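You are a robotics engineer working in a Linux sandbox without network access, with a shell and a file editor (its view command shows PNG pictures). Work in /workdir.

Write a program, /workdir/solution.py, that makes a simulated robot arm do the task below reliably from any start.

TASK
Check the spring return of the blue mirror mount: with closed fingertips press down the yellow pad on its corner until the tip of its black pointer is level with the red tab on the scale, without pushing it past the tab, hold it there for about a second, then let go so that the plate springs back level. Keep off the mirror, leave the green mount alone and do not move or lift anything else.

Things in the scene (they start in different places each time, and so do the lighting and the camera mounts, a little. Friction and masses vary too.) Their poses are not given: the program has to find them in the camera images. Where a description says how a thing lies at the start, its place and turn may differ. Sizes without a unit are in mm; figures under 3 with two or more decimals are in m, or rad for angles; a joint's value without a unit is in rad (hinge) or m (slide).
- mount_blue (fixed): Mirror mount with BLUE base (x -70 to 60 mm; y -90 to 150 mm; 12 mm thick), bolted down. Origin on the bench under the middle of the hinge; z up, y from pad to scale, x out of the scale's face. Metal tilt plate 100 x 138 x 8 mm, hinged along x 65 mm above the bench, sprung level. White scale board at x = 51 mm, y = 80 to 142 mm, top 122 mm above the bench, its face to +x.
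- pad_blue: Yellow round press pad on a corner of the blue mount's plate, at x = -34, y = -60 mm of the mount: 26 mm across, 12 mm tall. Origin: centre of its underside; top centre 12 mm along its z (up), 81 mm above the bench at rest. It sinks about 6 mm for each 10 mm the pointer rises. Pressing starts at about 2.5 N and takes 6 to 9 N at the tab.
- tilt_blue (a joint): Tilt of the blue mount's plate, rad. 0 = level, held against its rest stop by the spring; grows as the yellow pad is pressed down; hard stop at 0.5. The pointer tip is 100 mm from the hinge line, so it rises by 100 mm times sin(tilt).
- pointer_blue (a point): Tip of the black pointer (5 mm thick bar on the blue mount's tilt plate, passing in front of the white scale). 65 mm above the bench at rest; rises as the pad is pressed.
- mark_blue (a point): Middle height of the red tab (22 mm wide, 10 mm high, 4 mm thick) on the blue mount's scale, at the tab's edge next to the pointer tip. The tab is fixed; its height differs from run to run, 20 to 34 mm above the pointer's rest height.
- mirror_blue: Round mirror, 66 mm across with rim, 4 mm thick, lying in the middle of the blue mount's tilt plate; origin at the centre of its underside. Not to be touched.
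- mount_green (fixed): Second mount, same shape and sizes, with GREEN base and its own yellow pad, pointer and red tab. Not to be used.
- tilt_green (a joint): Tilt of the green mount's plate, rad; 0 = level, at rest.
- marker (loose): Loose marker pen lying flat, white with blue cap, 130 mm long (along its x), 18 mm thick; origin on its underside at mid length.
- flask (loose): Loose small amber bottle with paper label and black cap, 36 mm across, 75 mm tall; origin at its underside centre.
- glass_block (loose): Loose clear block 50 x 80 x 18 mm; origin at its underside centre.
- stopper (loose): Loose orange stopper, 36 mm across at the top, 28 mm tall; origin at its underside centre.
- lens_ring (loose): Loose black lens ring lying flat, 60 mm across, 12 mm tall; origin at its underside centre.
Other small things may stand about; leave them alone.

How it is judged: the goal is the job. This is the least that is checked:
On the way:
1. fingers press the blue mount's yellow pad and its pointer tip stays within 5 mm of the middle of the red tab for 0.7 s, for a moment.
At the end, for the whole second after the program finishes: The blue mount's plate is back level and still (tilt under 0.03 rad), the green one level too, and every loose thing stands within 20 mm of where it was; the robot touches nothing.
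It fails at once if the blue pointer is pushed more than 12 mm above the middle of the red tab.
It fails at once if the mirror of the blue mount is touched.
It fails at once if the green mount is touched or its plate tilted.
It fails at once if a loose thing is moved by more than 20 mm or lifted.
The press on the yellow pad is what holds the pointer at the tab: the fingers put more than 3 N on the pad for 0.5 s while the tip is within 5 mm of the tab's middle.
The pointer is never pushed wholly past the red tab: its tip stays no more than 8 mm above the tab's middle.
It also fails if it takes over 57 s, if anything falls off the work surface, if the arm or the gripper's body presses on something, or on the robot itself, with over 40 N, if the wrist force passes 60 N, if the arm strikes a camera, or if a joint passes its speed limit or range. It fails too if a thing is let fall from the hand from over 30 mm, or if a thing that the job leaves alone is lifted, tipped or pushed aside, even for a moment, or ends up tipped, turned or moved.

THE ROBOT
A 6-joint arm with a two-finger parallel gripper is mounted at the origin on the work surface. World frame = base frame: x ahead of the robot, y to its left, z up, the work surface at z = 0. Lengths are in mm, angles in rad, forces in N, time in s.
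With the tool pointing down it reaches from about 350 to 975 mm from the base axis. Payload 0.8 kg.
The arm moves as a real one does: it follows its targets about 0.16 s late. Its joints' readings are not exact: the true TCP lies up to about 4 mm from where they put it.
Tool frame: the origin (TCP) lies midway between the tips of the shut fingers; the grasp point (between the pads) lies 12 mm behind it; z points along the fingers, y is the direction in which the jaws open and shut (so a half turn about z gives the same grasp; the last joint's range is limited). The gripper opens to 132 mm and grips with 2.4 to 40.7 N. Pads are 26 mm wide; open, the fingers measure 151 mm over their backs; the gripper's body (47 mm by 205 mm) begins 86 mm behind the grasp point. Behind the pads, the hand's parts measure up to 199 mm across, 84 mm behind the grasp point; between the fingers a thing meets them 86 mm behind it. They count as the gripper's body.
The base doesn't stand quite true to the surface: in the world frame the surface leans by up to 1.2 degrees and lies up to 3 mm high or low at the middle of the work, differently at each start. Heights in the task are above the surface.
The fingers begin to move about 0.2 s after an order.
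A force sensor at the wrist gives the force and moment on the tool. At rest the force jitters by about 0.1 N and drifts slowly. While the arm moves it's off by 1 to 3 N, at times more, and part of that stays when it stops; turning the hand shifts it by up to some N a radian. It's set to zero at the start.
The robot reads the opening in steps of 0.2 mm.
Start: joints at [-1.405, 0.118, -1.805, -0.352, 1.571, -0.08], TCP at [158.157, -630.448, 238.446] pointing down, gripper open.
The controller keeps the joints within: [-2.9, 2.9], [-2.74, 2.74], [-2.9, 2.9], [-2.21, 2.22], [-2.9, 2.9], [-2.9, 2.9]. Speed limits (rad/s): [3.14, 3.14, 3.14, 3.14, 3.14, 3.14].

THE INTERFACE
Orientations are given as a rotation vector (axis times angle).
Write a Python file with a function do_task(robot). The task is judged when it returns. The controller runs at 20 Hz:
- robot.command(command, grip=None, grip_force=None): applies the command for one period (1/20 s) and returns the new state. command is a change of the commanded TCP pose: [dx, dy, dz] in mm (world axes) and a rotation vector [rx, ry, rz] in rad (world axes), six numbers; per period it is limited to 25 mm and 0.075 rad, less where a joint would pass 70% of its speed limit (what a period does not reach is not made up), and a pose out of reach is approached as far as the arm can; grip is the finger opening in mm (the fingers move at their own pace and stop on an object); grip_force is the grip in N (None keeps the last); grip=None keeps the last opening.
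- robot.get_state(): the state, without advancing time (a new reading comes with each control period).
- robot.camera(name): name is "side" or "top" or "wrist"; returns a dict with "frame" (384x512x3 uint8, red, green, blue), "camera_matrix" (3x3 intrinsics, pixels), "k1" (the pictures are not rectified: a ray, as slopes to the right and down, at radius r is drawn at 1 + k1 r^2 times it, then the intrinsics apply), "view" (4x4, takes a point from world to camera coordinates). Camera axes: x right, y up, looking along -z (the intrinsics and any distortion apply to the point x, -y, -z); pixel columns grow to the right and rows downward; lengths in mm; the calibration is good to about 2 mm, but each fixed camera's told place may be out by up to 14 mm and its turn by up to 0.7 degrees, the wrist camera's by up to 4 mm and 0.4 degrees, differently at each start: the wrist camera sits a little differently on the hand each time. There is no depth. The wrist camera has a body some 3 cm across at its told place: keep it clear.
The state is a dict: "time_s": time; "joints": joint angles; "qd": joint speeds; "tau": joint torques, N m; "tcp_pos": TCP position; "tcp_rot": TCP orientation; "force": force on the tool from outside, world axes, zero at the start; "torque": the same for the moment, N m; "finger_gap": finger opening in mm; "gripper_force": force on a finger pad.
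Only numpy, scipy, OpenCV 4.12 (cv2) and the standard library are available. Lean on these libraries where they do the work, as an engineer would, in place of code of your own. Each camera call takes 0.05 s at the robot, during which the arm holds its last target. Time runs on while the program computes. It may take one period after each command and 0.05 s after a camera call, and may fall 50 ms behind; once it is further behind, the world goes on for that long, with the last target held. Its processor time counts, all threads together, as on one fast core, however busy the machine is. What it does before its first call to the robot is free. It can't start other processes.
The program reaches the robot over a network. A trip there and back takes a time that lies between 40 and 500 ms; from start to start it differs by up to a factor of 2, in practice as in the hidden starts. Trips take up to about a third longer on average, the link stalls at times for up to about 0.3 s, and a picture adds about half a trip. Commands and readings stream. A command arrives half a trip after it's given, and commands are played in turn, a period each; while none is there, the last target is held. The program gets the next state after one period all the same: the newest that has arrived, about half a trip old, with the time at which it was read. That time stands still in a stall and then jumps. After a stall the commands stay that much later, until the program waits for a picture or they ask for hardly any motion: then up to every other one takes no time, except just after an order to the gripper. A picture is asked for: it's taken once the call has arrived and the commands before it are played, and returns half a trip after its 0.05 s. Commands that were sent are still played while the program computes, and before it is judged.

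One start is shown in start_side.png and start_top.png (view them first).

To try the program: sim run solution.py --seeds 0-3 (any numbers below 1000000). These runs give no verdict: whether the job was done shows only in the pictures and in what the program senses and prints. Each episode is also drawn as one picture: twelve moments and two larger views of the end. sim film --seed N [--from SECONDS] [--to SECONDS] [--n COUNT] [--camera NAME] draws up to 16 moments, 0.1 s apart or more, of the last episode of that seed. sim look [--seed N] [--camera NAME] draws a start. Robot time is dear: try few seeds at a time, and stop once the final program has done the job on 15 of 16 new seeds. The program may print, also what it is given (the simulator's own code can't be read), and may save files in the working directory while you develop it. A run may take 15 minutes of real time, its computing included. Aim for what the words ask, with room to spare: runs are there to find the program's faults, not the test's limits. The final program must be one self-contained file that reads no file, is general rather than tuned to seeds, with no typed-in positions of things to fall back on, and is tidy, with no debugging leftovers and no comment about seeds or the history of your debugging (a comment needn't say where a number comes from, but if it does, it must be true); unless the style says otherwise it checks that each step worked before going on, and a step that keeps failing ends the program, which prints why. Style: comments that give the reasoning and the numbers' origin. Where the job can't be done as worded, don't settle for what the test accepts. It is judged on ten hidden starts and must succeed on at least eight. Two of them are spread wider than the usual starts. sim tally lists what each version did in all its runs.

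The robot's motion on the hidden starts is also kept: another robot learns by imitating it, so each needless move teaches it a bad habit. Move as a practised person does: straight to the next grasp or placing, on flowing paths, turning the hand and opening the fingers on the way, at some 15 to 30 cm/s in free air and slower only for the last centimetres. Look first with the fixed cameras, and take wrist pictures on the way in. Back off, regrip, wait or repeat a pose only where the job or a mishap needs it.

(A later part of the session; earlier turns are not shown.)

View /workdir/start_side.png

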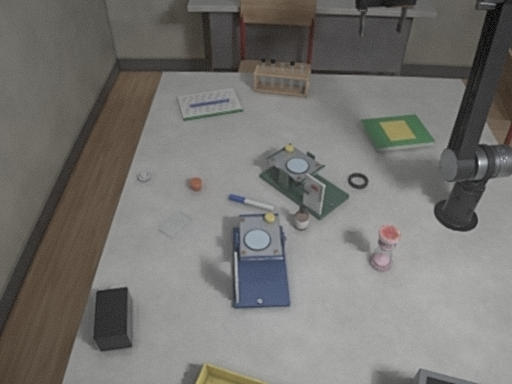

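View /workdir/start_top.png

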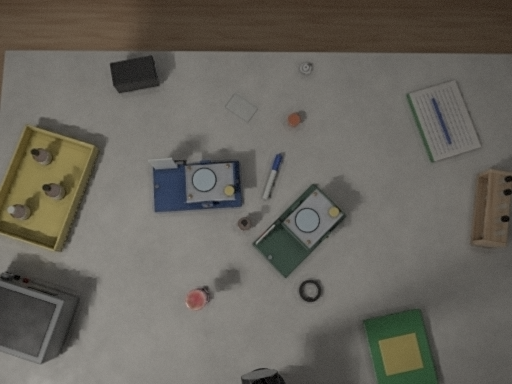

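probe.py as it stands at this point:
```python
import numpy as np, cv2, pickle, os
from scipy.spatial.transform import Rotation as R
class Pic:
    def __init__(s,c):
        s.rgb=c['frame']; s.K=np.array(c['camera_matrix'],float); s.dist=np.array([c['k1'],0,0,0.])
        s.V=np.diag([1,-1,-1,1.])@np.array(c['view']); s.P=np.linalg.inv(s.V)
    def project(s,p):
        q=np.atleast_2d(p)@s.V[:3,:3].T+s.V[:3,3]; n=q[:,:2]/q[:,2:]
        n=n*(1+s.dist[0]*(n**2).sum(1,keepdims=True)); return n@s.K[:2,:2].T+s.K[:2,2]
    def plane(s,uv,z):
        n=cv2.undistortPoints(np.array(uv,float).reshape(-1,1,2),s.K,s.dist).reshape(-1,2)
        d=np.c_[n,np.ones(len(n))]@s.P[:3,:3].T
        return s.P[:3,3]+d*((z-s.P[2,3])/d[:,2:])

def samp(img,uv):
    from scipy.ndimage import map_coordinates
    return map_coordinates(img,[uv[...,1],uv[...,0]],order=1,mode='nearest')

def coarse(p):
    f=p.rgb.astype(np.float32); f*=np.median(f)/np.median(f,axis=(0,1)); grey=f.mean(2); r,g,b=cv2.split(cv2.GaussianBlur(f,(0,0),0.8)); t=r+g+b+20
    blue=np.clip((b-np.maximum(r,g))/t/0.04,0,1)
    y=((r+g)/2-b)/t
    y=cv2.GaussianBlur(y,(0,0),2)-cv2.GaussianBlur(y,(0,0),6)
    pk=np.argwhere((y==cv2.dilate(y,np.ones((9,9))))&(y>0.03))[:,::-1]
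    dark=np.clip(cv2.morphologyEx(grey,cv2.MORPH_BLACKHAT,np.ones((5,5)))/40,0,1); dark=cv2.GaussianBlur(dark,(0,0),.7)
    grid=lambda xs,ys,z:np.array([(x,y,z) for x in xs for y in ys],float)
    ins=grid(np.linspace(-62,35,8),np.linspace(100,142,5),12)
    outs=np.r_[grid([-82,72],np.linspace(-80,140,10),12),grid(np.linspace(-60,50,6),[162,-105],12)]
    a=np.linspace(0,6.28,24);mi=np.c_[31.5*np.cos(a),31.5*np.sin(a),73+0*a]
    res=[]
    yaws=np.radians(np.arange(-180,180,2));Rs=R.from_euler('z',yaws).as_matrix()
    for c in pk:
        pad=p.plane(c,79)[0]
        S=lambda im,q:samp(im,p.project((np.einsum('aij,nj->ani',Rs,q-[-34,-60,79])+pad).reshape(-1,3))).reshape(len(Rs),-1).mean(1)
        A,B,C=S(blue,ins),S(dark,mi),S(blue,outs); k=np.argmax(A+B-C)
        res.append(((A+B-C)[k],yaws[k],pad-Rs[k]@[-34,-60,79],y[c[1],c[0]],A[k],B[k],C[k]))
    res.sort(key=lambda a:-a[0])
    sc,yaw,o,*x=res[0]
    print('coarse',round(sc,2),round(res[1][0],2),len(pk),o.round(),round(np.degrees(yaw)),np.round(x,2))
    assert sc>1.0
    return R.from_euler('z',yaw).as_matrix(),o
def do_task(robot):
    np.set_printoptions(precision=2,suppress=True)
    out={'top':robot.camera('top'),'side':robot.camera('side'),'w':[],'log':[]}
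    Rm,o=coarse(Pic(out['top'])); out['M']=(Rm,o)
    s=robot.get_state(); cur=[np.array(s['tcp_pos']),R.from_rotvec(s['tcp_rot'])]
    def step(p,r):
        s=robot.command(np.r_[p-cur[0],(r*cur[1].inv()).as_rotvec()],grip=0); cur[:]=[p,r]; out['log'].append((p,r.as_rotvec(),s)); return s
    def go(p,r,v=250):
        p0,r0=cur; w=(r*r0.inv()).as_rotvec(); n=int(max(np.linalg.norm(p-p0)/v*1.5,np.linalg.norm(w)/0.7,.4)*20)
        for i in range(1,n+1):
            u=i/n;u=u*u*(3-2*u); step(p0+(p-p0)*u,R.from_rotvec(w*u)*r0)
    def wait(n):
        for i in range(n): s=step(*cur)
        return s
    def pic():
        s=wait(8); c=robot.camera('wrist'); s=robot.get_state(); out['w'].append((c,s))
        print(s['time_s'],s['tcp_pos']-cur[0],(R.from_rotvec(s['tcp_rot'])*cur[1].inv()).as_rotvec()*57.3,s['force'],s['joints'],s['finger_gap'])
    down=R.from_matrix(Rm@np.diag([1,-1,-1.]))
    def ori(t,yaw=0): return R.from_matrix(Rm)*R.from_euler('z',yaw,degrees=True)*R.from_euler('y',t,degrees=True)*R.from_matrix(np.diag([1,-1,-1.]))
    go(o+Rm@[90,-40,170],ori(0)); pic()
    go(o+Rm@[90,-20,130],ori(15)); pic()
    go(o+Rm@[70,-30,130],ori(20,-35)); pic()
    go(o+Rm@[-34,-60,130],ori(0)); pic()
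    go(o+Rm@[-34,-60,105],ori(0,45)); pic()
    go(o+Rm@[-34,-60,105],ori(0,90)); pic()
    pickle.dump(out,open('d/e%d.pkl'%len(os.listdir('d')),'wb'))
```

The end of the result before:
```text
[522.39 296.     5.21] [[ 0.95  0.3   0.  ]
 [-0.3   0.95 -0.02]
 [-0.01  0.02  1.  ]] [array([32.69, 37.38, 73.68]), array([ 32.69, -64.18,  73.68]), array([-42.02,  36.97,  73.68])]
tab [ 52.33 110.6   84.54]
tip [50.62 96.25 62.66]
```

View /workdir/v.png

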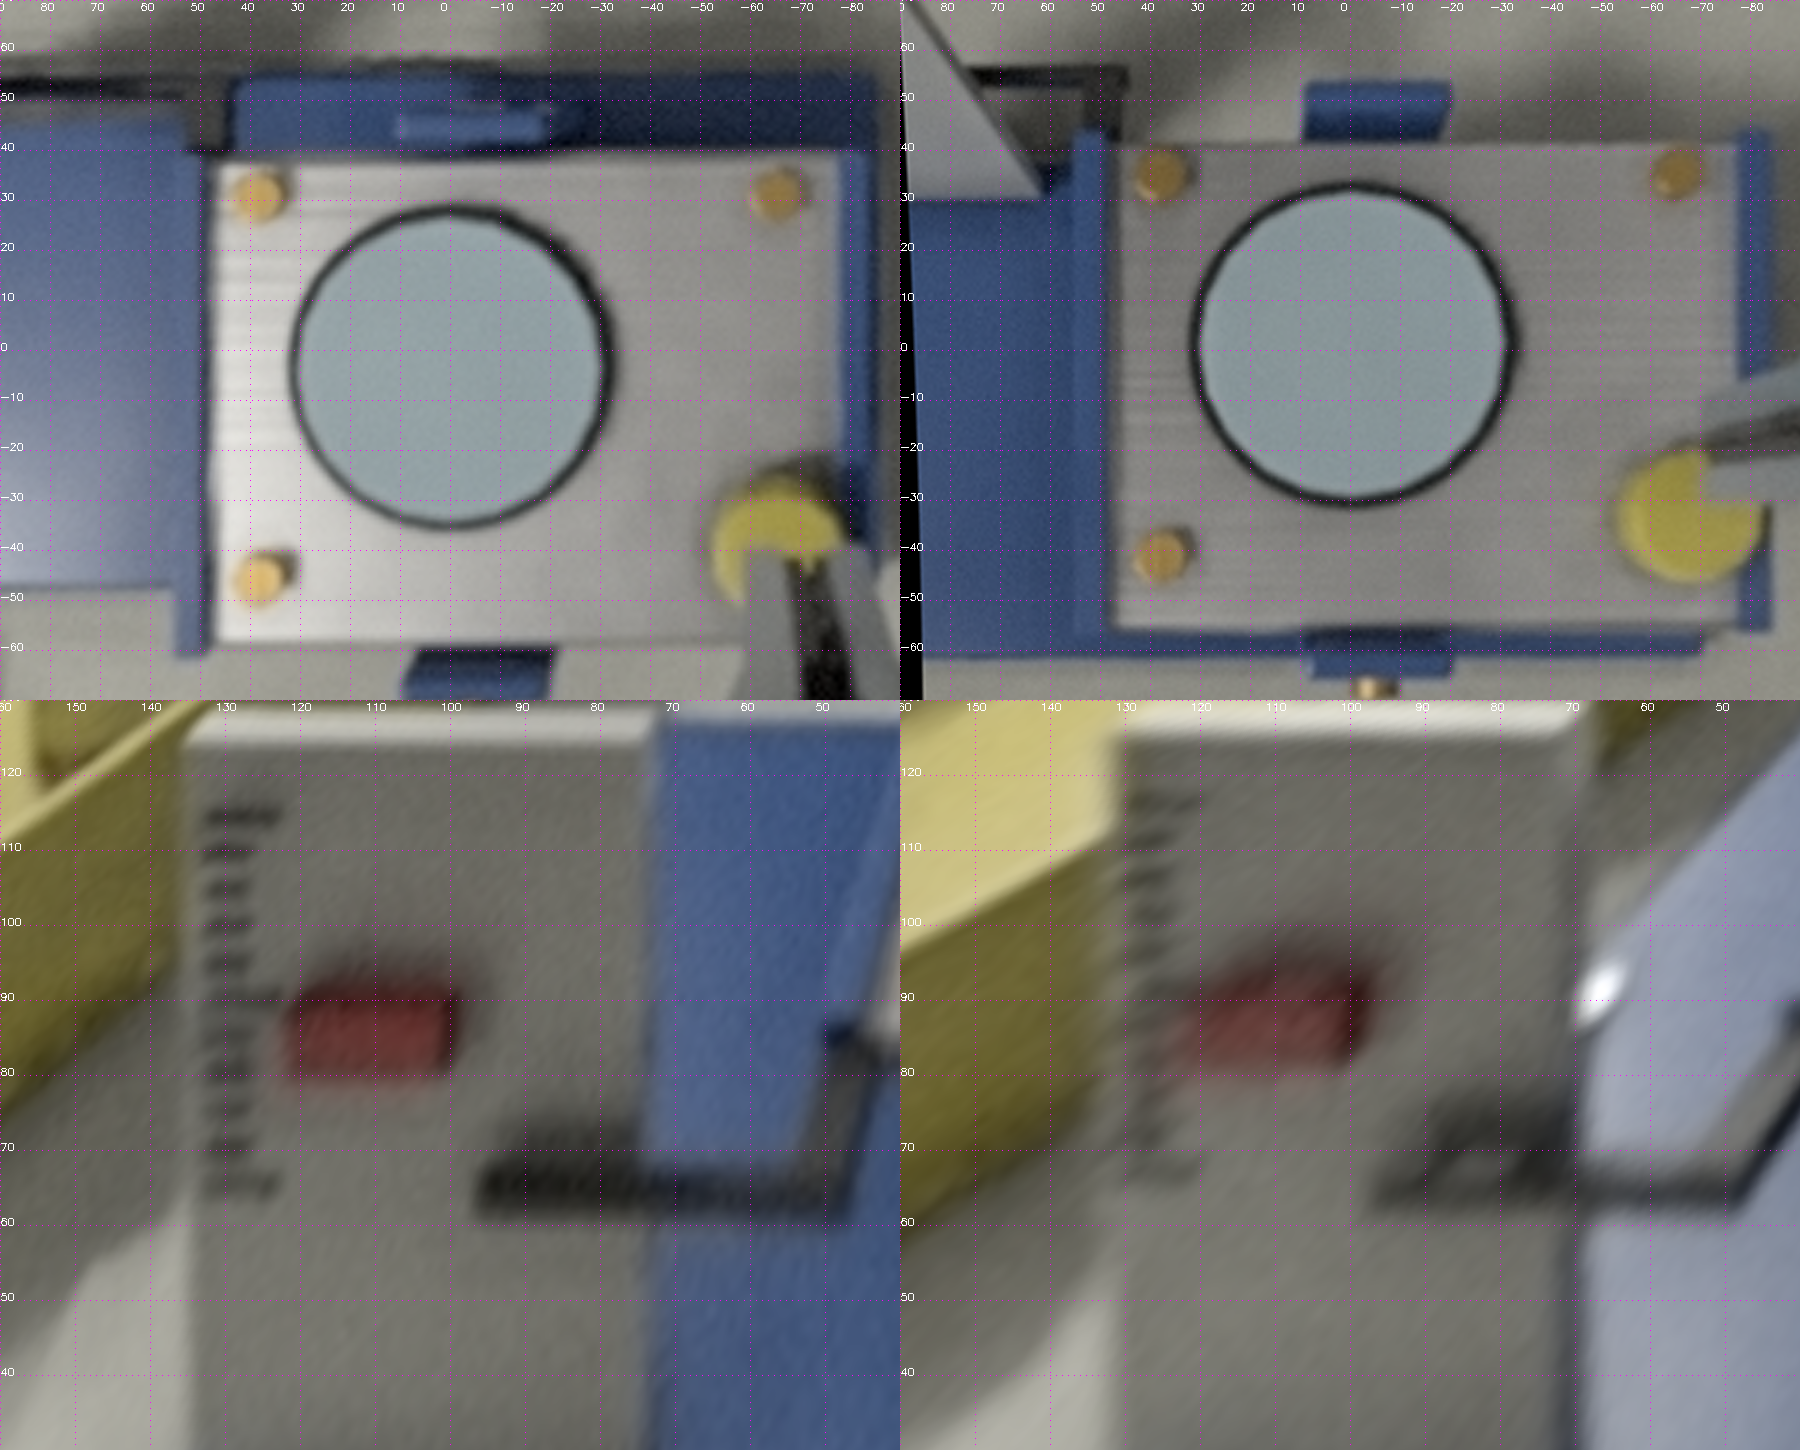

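```bash
cd /workdir; python3 - <<'E'
p=open('probe.py').read()
a=p.index("    go(o+Rm@[90,-40,170]"); b=p.index("    pickle.dump")
p=p[:a]+'''    go(cur[0]+[0,0,.1],cur[1]); s=wait(14); cur[:]=[np.array(s['tcp_pos']),R.from_rotvec(s['tcp_rot'])]
    go(o+Rm@[10,-10,165],ori(30)); pic()
    go(o+Rm@[30,60,165],ori(40)); pic()
    go(o+Rm@[-10,20,165],ori(15)); pic()
    go(o+Rm@[-70,40,165],ori(0)); pic()
    go(o+Rm@[-34,-60,125],ori(0)); pic()
    go(o+Rm@[-20,0,165],ori(30,40)); pic()
'''+p[b:]
open('probe.py','w').write(p)
E
sim run probe.py --seeds 1; python3 -c "
import pickle,cv2,numpy as np
d=pickle.load(open('d/e5.pkl','rb'));im=[cv2.resize(c['frame'],None,fx=1.75,fy=1.75,interpolation=cv2.INTER_CUBIC) for c,s in d['w']]
cv2.imwrite('v.png',np.vstack([np.hstack(im[i*2:i*2+2]) for i in range(3)])[...,::-1])
np.set_printoptions(precision=2,suppress=True,linewidth=200)
for p,r,s in d['log'][:24:2]: print(round(s['time_s'],2),p,s['tcp_pos'],s['tcp_rot'])"
```

View /workdir/v.png

```text
seed 1: ran (13.52 s)
  peaks (forces smoothed over 0.04 s; joint_speed as a share of its limit): {'wrist_N': 2.89, 'joint_speed': 0.33}
  printed:
    coarse 1.36 0.52 25 [ 455. -132.   -0.] 16 [0.07 1.   0.5  0.14]
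    5.6667 [ 1.59 -2.02  2.73] [ 0.18 -0.33  0.01] [-0.18  0.7  -0.45] [-0.27  0.04 -1.95  0.02  1.31 -0.49] 0.45399999999999996
    6.7167 [ 1.84 -1.94  2.9 ] [ 0.11 -0.35  0.12] [-0.17  0.42 -0.47] [-0.13  0.13 -1.85  0.24  1.31 -0.32] 0.45399999999999996
    7.95 [3.08 0.72 3.09] [ 0.32 -0.35  0.25] [0.78 1.19 0.06] [-0.3  -0.17 -2.18 -0.23  1.44 -0.57] 0.45399999999999996
    9.025 [ 0.93 -4.29  2.84] [-0.02 -0.26 -0.22] [-0.06  0.63 -0.6 ] [-0.43 -0.48 -2.46 -0.42  1.57 -0.71] 0.45399999999999996
    10.3083 [ 0.98 -1.3   2.34] [ 0.11 -0.28  0.12] [ 0.34  0.79 -0.51] [-0.54 -0.14 -2.33 -0.62  1.57 -0.82] 0.45399999999999996
    12.15 [ 1.96 -0.59  2.33] [ 0.47 -0.15  0.11] [-0.09  1.   -0.75] [-0.19 -0.15 -2.22 -0.28  1.1  -1.12] 0.45399999999999996
seed 1 drawn, picture: /workdir/pics/film_5_1.png
1 run
0.43 [ 152.4  -623.13  228.47] [ 152.42 -623.5   228.97] [-2.46  1.93  0.03]
0.56 [ 152.4  -623.13  228.5 ] [ 152.19 -622.17  227.  ] [-2.46  1.93  0.04]
0.67 [ 152.4  -623.13  228.54] [ 152.15 -623.35  228.71] [-2.46  1.93  0.04]
0.76 [ 152.4  -623.13  228.57] [ 152.14 -622.19  227.05] [-2.46  1.93  0.04]
0.86 [ 152.4  -623.13  228.57] [ 152.21 -623.39  228.78] [-2.46  1.93  0.04]
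0.97 [ 152.4  -623.13  228.57] [ 152.06 -622.31  227.18] [-2.46  1.93  0.04]
1.05 [ 152.4  -623.13  228.57] [ 152.3  -623.35  228.73] [-2.46  1.93  0.04]
1.17 [ 152.4  -623.13  228.57] [ 152.12 -622.56  227.29] [-2.46  1.93  0.04]
1.24 [ 152.4  -623.13  228.57] [ 152.93 -624.45  229.44] [-2.46  1.93  0.03]
1.37 [ 152.4  -623.13  228.57] [ 154.39 -626.11  231.65] [-2.47  1.93  0.02]
1.47 [ 152.4  -623.13  228.57] [ 155.89 -628.17  234.74] [-2.47  1.93  0.01]
1.57 [ 156.62 -628.53  235.76] [ 156.96 -629.14  236.37] [-2.47  1.93  0.01]
```

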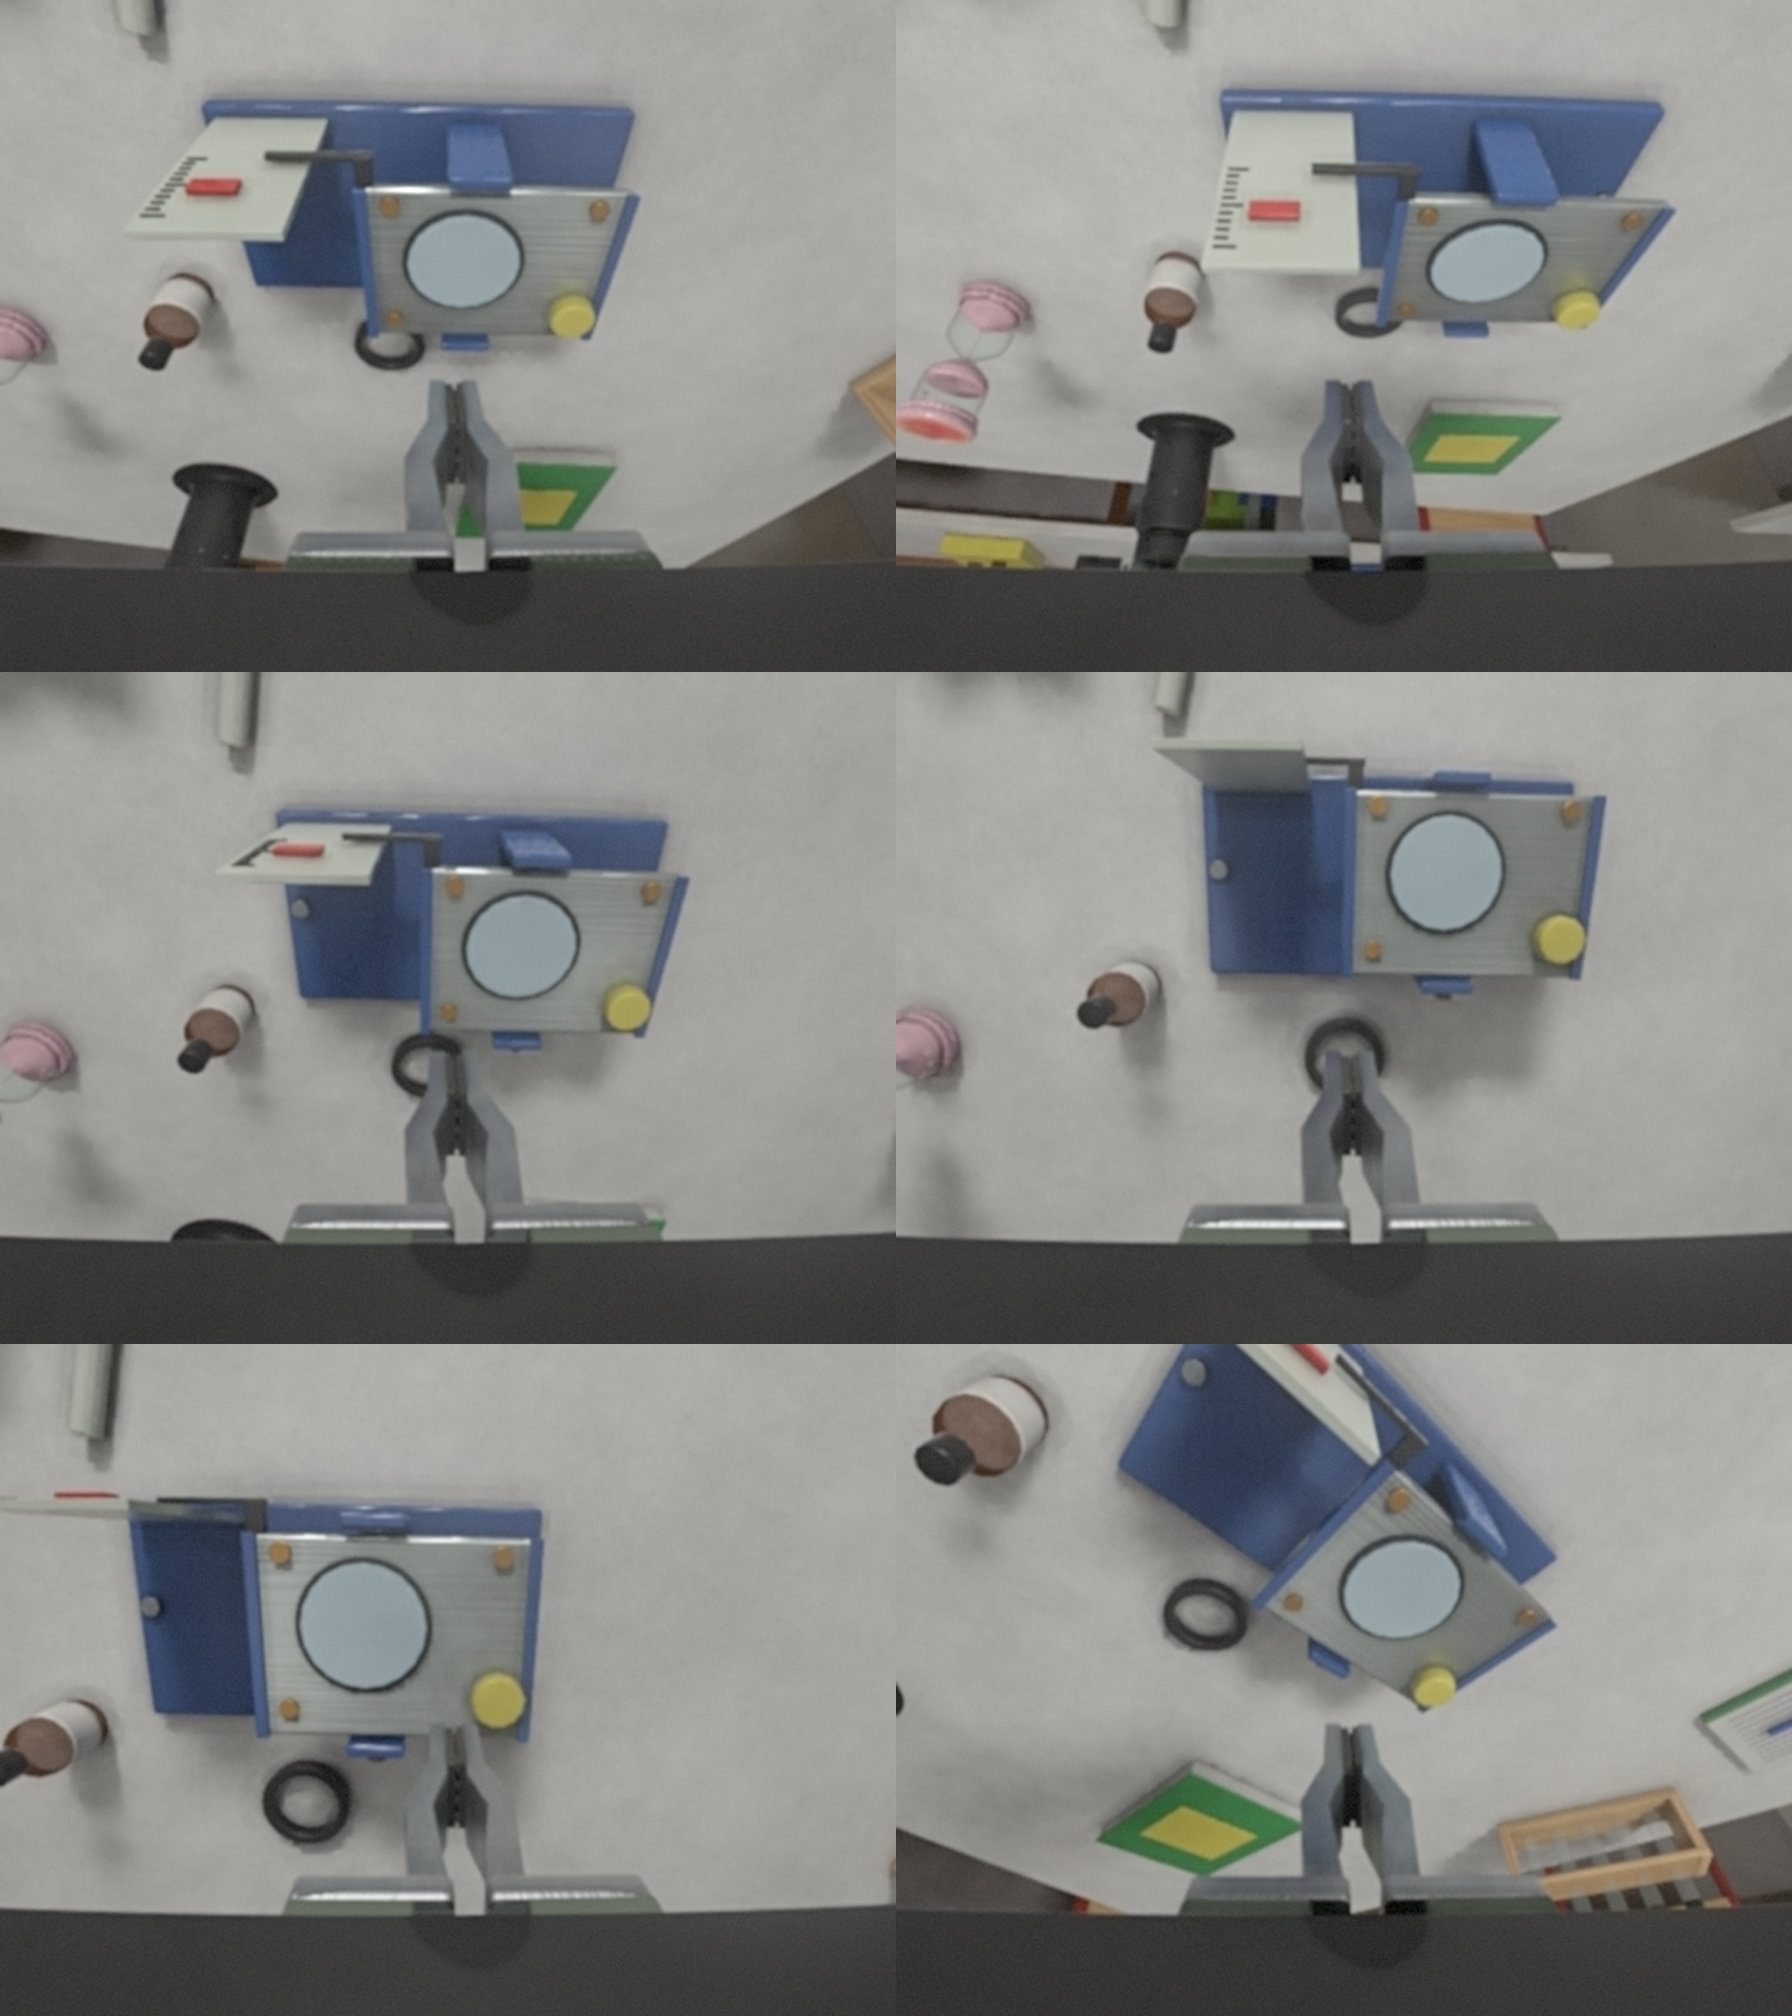

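```bash
cd /workdir; cat > solution.py <<'E'
"""Check the spring return of the blue mirror mount.

1. A fixed camera finds the blue mount to a couple of centimetres.
2. The hand travels there, shutting its fingers, and arrives leaning so that the wrist
   camera sees the scale's face. One picture gives the mount's pose and the tab's height.
3. The hand straightens on its way down to the pad and presses most of the stroke.
4. From there the camera cannot see the scale's face, but it sees the plate, whose tilt
   gives the pointer's height. The press is finished on that measurement and held.
5. The hand lifts off, and a last picture checks that the plate has sprung back.

Lengths are in mm, angles in rad.
"""
from dataclasses import dataclass

import cv2
import numpy as np
from scipy.interpolate import BPoly
from scipy.ndimage import map_coordinates
from scipy.optimize import least_squares
from scipy.spatial.transform import Rotation

# ---- The mount, in its own frame with the plate level -------------------------------
# From the task's description:
HINGE = np.array([0.0, 0.0, 65.0])
PAD_TOP = np.array([-34.0, -60.0, 81.0])
POINTER_LENGTH = 100.0
TAB_RISE_RANGE = (20.0, 34.0)
# Measured by fitting wrist pictures taken from several directions:
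D = dict(mx=6., my=4., mz=73., mr=30., sx=38., sy=42., sz=72., padz=77., far=52., near=-73.,
         face=53., px=56.5, pt=4., tx=56.)
def dims():
    global MIRROR, MIRROR_RADIUS, SCREWS, PAD_BLOB, EDGES, TAB_X
    MIRROR = np.array([D['mx'], D['my'], D['mz']]); MIRROR_RADIUS = D['mr']
    SCREWS = np.array([[D['sx'], D['sy'], D['sz']], [-D['sx'], D['sy'], D['sz']], [D['sx'], -60 + D.get('sb', 0), D['sz']]])
    PAD_BLOB = np.array([-34, -60, D['padz']]); TAB_X = D['tx']
    EDGES = model_edges()


class StepFailed(Exception):
    """A step did not work; the message says why."""


# ---- Pictures -------------------------------------------------------------------------
class Picture:
    """A camera frame with its projection and its grey and colour maps."""

    def __init__(self, shot):
        self.matrix = np.asarray(shot["camera_matrix"], float)
        self.distortion = np.array([shot["k1"], 0.0, 0.0, 0.0])
        self.view = np.diag([1.0, -1.0, -1.0, 1.0]) @ shot["view"]  # to OpenCV's axes
        self.eye = np.linalg.inv(self.view)[:3, 3]
        # The grey bench fills most of each frame, so the median gives the light's tint.
        rgb = shot["frame"].astype(np.float32)
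        rgb *= (128.0 / np.median(rgb[:300:4, ::4], axis=(0, 1))).astype(np.float32)
        self.grey = rgb.mean(axis=2)
        r, g, b = cv2.split(cv2.GaussianBlur(rgb, (0, 0), 0.7))
        # Colours as shares of the brightness, so that shadows change them little;
        # the 30 keeps noise in black areas from looking like colour.
        total = r + g + b + 30.0
        self.yellow = ((r + g) / 2 - b) / total
        self.blue = (b - np.maximum(r, g)) / total
        self.red = (r - np.maximum(g, b)) / total

    def project(self, points):
        """Pixels of world points (array of any shape ending in 3)."""
        q = points @ self.view[:3, :3].T + self.view[:3, 3]
        slope = q[..., :2] / q[..., 2:]
        slope = slope * (1 + self.distortion[0] * (slope ** 2).sum(-1, keepdims=True))
        return slope @ self.matrix[:2, :2].T + self.matrix[:2, 2]

    def at_height(self, pixel, z):
        """The world point at height z that is seen at a pixel."""
        slope = cv2.undistortPoints(np.array([[pixel]], float), self.matrix, self.distortion)
        ray = np.append(slope.ravel(), 1.0) @ self.view[:3, :3]
        return self.eye + ray * (z - self.eye[2]) / ray[2]

    def pixels_per_mm(self, point):
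        return self.matrix[0, 0] / -((self.eye - point) @ self.view[2, :3])


def sample(image, pixels):
    return map_coordinates(image, [pixels[..., 1], pixels[..., 0]], order=1, mode="nearest")


# ---- Model of the mount ---------------------------------------------------------------
def tilted(points, tilt):
    """Points of the plate, turned about the hinge."""
    return Rotation.from_rotvec([tilt, 0.0, 0.0]).apply(points - HINGE) + HINGE


@dataclass
class Mount:
    """The mount's pose in the world and the tilt of its plate."""
    turn: Rotation
    origin: np.ndarray
    tilt: float = 0.0

    def world(self, points, on_plate=False):
        if on_plate:
            points = tilted(points, self.tilt)
        return points @ self.turn.as_matrix().T + self.origin

    @property
    def pointer_rise(self):
        return POINTER_LENGTH * np.sin(self.tilt)


@dataclass
class Edge:
    """An outline along which a map of the picture steps up."""
    points: np.ndarray
    tangents: np.ndarray
    uphill: np.ndarray  # towards the side where the map is higher
    channel: str
    on_plate: bool


def circle(centre, radius, count):
    angle = np.linspace(0, 2 * np.pi, count, endpoint=False)
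    return centre + radius * np.c_[np.cos(angle), np.sin(angle), np.zeros(count)]


def grid(xs, ys, z):
    return np.array([(x, y, z) for x in xs for y in ys], float)


def model_edges():
    def line(start, end, uphill, channel, on_plate, count=12):
        points = np.linspace(start, end, count)
        along = (points[1] - points[0]) / np.linalg.norm(points[1] - points[0])
        return Edge(points, np.tile(along, (count, 1)), np.tile(uphill, (count, 1)),
                    channel, on_plate)

    outward = circle(0.0, 1.0, 40)
    f, px, h = D['face'], D['px'], D['pt'] / 2
    return {
        "mirror": Edge(MIRROR + MIRROR_RADIUS * outward, np.cross([0, 0, 1], outward),
                       -outward, "grey", True),
        "far bar": line([-44, D['far'], 69], [44, D['far'], 69], [0, -1, 0], "grey", True),
        "near bar": line([-10, D['near'], 69], [44, D['near'], 69], [0, 1, 0], "grey", True),
        "pointer low": line([px + h, 66, 62.5], [px + h, 96, 62.5], [0, 0, -1], "grey", True),
        "pointer top": line([px - h, 66, 67.5], [px - h, 96, 67.5], [0, 0, 1], "grey", True),
        "board side": line([f, 80, 18], [f, 80, 105], [0, -1, 0], "blue", False),
        "board foot": line([f, 85, 12], [f, 137, 12], [0, 0, -1], "blue", False),
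        "base front": line([60, -80, 0], [60, 140, 0], [0, 0, 1], "blue", False, 20),
        "base end": line([10, -90, 12], [54, -90, 12], [0, 1, 0], "blue", False, 8),
    }


dims()


# ---- Finding the mount ----------------------------------------------------------------
def search_mount(picture, near):
    """Try each yellow spot as the pad and each heading about it; return (score, mount).

    near is a point about as far from the camera as the mount; it sets the filters' size.
    Three things score up to 1 each: blue at the base's free end (and none around it),
    the mirror's dark rim and the brass screws.
    """
    scale = picture.pixels_per_mm(near)
    spots = (cv2.GaussianBlur(picture.yellow, (0, 0), 5 * scale)
             - cv2.GaussianBlur(picture.yellow, (0, 0), 15 * scale))
    peaks = np.argwhere((spots == cv2.dilate(spots, np.ones((9, 9)))) & (spots > 0.03))
    blue = np.clip(picture.blue / 0.04, 0, 1)
    size = 2 * round(5 * scale) + 1
    dark = cv2.morphologyEx(picture.grey, cv2.MORPH_BLACKHAT, np.ones((size, size)))
    rim = cv2.dilate(np.clip(dark / 40, 0, 1), np.ones((size - 2, size - 2)))
    cues = [(blue, grid(np.linspace(-60, 10, 6), np.linspace(105, 140, 4), 12)),
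            (-blue, grid([-90, 80], np.linspace(-80, 140, 8), 12)),
            (rim, circle(MIRROR, MIRROR_RADIUS + 1.5, 20))]
    turns = Rotation.from_euler("z", np.arange(-180, 180, 2), degrees=True)
    cues = [(image, (points - PAD_BLOB) @ turns.as_matrix().transpose(0, 2, 1))
            for image, points in cues]
    best = (0.0, None)
    for row, column in peaks:
        pad = picture.at_height((column, row), PAD_BLOB[2])
        scores = sum(sample(image, picture.project(pad + offsets)).mean(axis=1)
                     for image, offsets in cues)
        k = np.argmax(scores)
        if scores[k] > best[0]:
            best = (scores[k], Mount(turns[k], pad - turns[k].apply(PAD_BLOB)))
    return best


def find_spot(picture, point, diameter, reach):
    """Centre of the yellow spot within reach of a world point, or None if there is none."""
    scale = picture.pixels_per_mm(point)
    half = int((reach + diameter) * scale)
    centre = picture.project(point).round()
    patch = cv2.getRectSubPix(picture.yellow, (2 * half + 1,) * 2, tuple(centre))
    patch -= np.median(patch)
    smooth = cv2.GaussianBlur(patch, (0, 0), diameter * scale / 5)
    within = cv2.circle(np.zeros(patch.shape, np.uint8), (half, half), int(reach * scale), 1, -1)
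    _, peak, _, (column, row) = cv2.minMaxLoc(smooth, within)
    if peak < 0.025:
        return None
    labels = cv2.connectedComponents((patch > peak / 2).astype(np.uint8))[1]
    if labels[row, column] == 0:
        return None
    m = cv2.moments(np.minimum(patch - peak / 2, peak / 4) * (labels == labels[row, column]))
    return centre - half + np.array([m["m10"], m["m01"]]) / m["m00"]


def find_edge(picture, mount, edge, reach):
    """Look up to reach pixels across an edge for its steepest step.

    Returns the model points where a step was found, the steps' pixels and their normals.
    """
    def pixels(points):
        return picture.project(mount.world(points, edge.on_plate))

    start = pixels(edge.points)
    normal = (pixels(edge.points + edge.tangents) - start) @ [[0, 1], [-1, 0]]
    normal *= np.sign(((pixels(edge.points + edge.uphill) - start) * normal).sum(1))[:, None]
    normal /= np.linalg.norm(normal, axis=1, keepdims=True)
    offsets = np.arange(-reach, reach + 0.01, 0.25)
    across = start[:, None] + offsets[:, None] * normal[:, None]
    image = getattr(picture, edge.channel)
    step = sample(image, across + normal[:, None]) - sample(image, across - normal[:, None])
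    k = step.argmax(axis=1)
    found = (k > 0) & (k < len(offsets) - 1)
    found &= step.max(axis=1) > {"grey": 12.0, "blue": 0.012}[edge.channel]  # above noise
    return edge.points[found], across[np.arange(len(k)), k][found], normal[found]


def fit_mount(picture, guess, spots, edge_names, sigmas):
    """Fit the model to a wrist picture: first to the yellow spots, then to the edges too.

    spots: (model point, diameter). sigmas: how far the guess may be out in turn (3),
    place (3) and tilt. Returns the fitted mount, or raises StepFailed.
    """
    seen = [(point, find_spot(picture, guess.world(point, True), diameter, 14.0))
            for point, diameter in spots]
    seen = [(point, pixel) for point, pixel in seen if pixel is not None]
    if len(seen) < 2:
        raise StepFailed("the plate's screws are not in the wrist picture")
    spot_points, spot_pixels = map(np.array, zip(*seen))

    def moved(x):
        x = x * sigmas
        return Mount(guess.turn * Rotation.from_rotvec(x[:3]), guess.origin + x[3:6],
                     guess.tilt + x[6])

    def edge_errors(mount, edge, points, pixels, normals):
        return ((picture.project(mount.world(points, edge.on_plate)) - pixels) * normals).sum(1)

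    def errors(x, matches):
        # Spots are good to about 0.5 px. Points along one edge share their errors, so
        # each counts as good to only 1 px.
        mount = moved(x)
        spot_errors = picture.project(mount.world(spot_points, True)) - spot_pixels
        return np.concatenate([x, spot_errors.ravel() / 0.5]
                              + [edge_errors(mount, *match) for match in matches])

    x = least_squares(errors, np.zeros(7), args=([],)).x
    for reach in (4.0, 2.0):
        matches = [(EDGES[name], *find_edge(picture, moved(x), EDGES[name], reach))
                   for name in edge_names]
        x = least_squares(errors, x, args=(matches,), loss="soft_l1", f_scale=0.7,
                          ftol=1e-4).x
    mount = moved(x)
    mount.matches, mount.seen = matches, seen
    mount.share = share = {name: np.sum(np.abs(edge_errors(mount, *match)) < 1.0) / len(match[0].points)
             for name, match in zip(edge_names, matches)}
    if share["mirror"] < 0.6 or np.mean(list(share.values())) < 0.5:
        raise StepFailed("the mount's outline does not fit the wrist picture")
    return mount


def read_tab(picture, mount):
    """Height of the red tab's middle above the pointer's rest height."""
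    rises = np.arange(5.0, 50.0, 0.25)
    strip = np.array([[(TAB_X, y, HINGE[2] + rise) for y in range(108, 121, 2)] for rise in rises])
    profile = sample(picture.red, picture.project(mount.world(strip))).mean(axis=1)
    profile -= profile.min()
    band = rises[profile > profile.max() / 2]
    mount.band = (np.ptp(band), profile.max())
    return band.mean()
E
cat > ba.py <<'E'
import pickle,numpy as np,cv2,time,solution as S
from solution import *
np.set_printoptions(precision=2,suppress=True,linewidth=200)
V=[]
for f,ks in (('d/e3.pkl',[0,1,2,3,4,5]),('d/e5.pkl',range(6))):
    d=pickle.load(open(f,'rb'))
    for n in('side','top'):
        t=time.time();sc,m0=search_mount(Picture(d[n]),np.array([550,0,70.]));print(n,sc,m0.origin,m0.turn.as_rotvec()*57.3,time.time()-t)
    for k in ks:
        p=Picture(d['w'][k][0]); p.rgb=d['w'][k][0]['frame']
        e=m0.turn.inv().apply(p.eye-m0.origin)
        t=time.time();sc,m=search_mount(p,m0.world(HINGE));t1=time.time()-t
        g=m0
        if f=='d/e5.pkl':
            if k==0: m1=m
            g=m1
        else: g=Mount(m0.turn*Rotation.from_rotvec([0,0,-.02]),np.array([515,293,4.]))
        names=list(S.EDGES) if e[0]>100 and e[1]<60 else ['mirror','far bar','near bar']
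        if e[0]>100 and e[1]>=60: names.remove('base end')
        spots=[(s,10) for s in S.SCREWS]
        if f=='d/e5.pkl': spots+=[(S.PAD_BLOB,26)]
        if f=='d/e3.pkl' and k in(0,2): continue
        try:
            t=time.time();m=fit_mount(p,g,spots,names,np.array([.02,.02,.1,20,20,20,1e-4]))
        except StepFailed as x: print(k,x);continue
        print(k,round(sc,2),round(t1,2),round(time.time()-t,2),e,m.origin,m.turn.as_rotvec()*57.3,np.array(list(m.share.values())),len(m.seen),read_tab(p,m),m.band)
        V.append((f,p,m,names))
def draw(p,m,names):
    Z=3;im=cv2.resize(p.rgb,None,fx=Z,fy=Z,interpolation=cv2.INTER_CUBIC)
    dot=lambda u,c:cv2.circle(im,tuple(int(v) for v in np.round((u+.5)*Z-.5)),1,c,-1)
    for e,pts,px,n in m.matches:
        for u in p.project(m.world(e.points,e.on_plate)): dot(u,(255,0,255))
        for u in px: dot(u,(0,255,0))
    for pt,u in m.seen: dot(u,(0,255,0));dot(p.project(m.world(pt,True)),(255,0,255))
    return im
cv2.imwrite('v.png',np.vstack([draw(*V[0][1:])[450:950,100:1200],draw(*V[4][1:])[130:630,100:1200],draw(*V[5][1:])[130:630,400:1500]])[...,::-1])
E
python3 ba.py
```

View /workdir/v.png

```text
side 1.6668893 [515.83 302.63   0.  ] [  0.   0. -14.] 0.026552200317382812
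top 1.8611538 [529.87 295.59   0.  ] [  0.   0. -14.] 0.024420499801635742
1 the mount's outline does not fit the wrist picture
3 1.86 0.02 0.02 [ 42.98 -59.58 307.6 ] [513.73 292.46   4.84] [ -0.25  -0.7  -17.72] [1.   0.67 1.  ] 3 16.25 (np.float64(17.5), np.float32(0.0076447963))
4 1.86 0.02 0.02 [ 15.09  -5.88 283.77] [513.   289.25   2.04] [ -2.27   0.67 -16.78] [0.95 0.92 0.92] 3 39.75 (np.float64(20.0), np.float32(0.018776193))
5 1.87 0.02 0.02 [-40.87  11.13 280.78] [517.34 289.88   1.55] [ -1.78  -0.74 -17.53] [1.   0.42 0.83] 3 45.5 (np.float64(8.5), np.float32(0.020371798))
side 0.92593586 [572.31 469.97   0.  ] [  0.     0.   148.01] 0.0326693058013916
top 1.8780663 [ 452.96 -134.46    0.  ] [ 0.  0. 18.] 0.030039072036743164
0 the mount's outline does not fit the wrist picture
1 the mount's outline does not fit the wrist picture
2 the mount's outline does not fit the wrist picture
3 1.94 0.02 0.02 [ 14.16  44.35 335.25] [ 458.74 -153.95   -0.93] [ 0.53 -0.04 15.47] [1.   0.92 0.42] 4 36.0 (np.float64(27.5), np.float32(0.011292535))
4 1.88 0.01 0.02 [ 47.23 -53.   294.32] [ 458.93 -152.3     0.35] [ 2.02  0.13 15.22] [0.97 0.92 0.92] 4 27.625 (np.float64(41.25), np.float32(0.003491377))
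Traceback (most recent call last):
  File "/workdir/ba.py", line 19, in <module>
    if e[0]>100 and e[1]>=60: names.remove('base end')
                              ~~~~~~~~~~~~^^^^^^^^^^^^
ValueError: list.remove(x): x not in list
```

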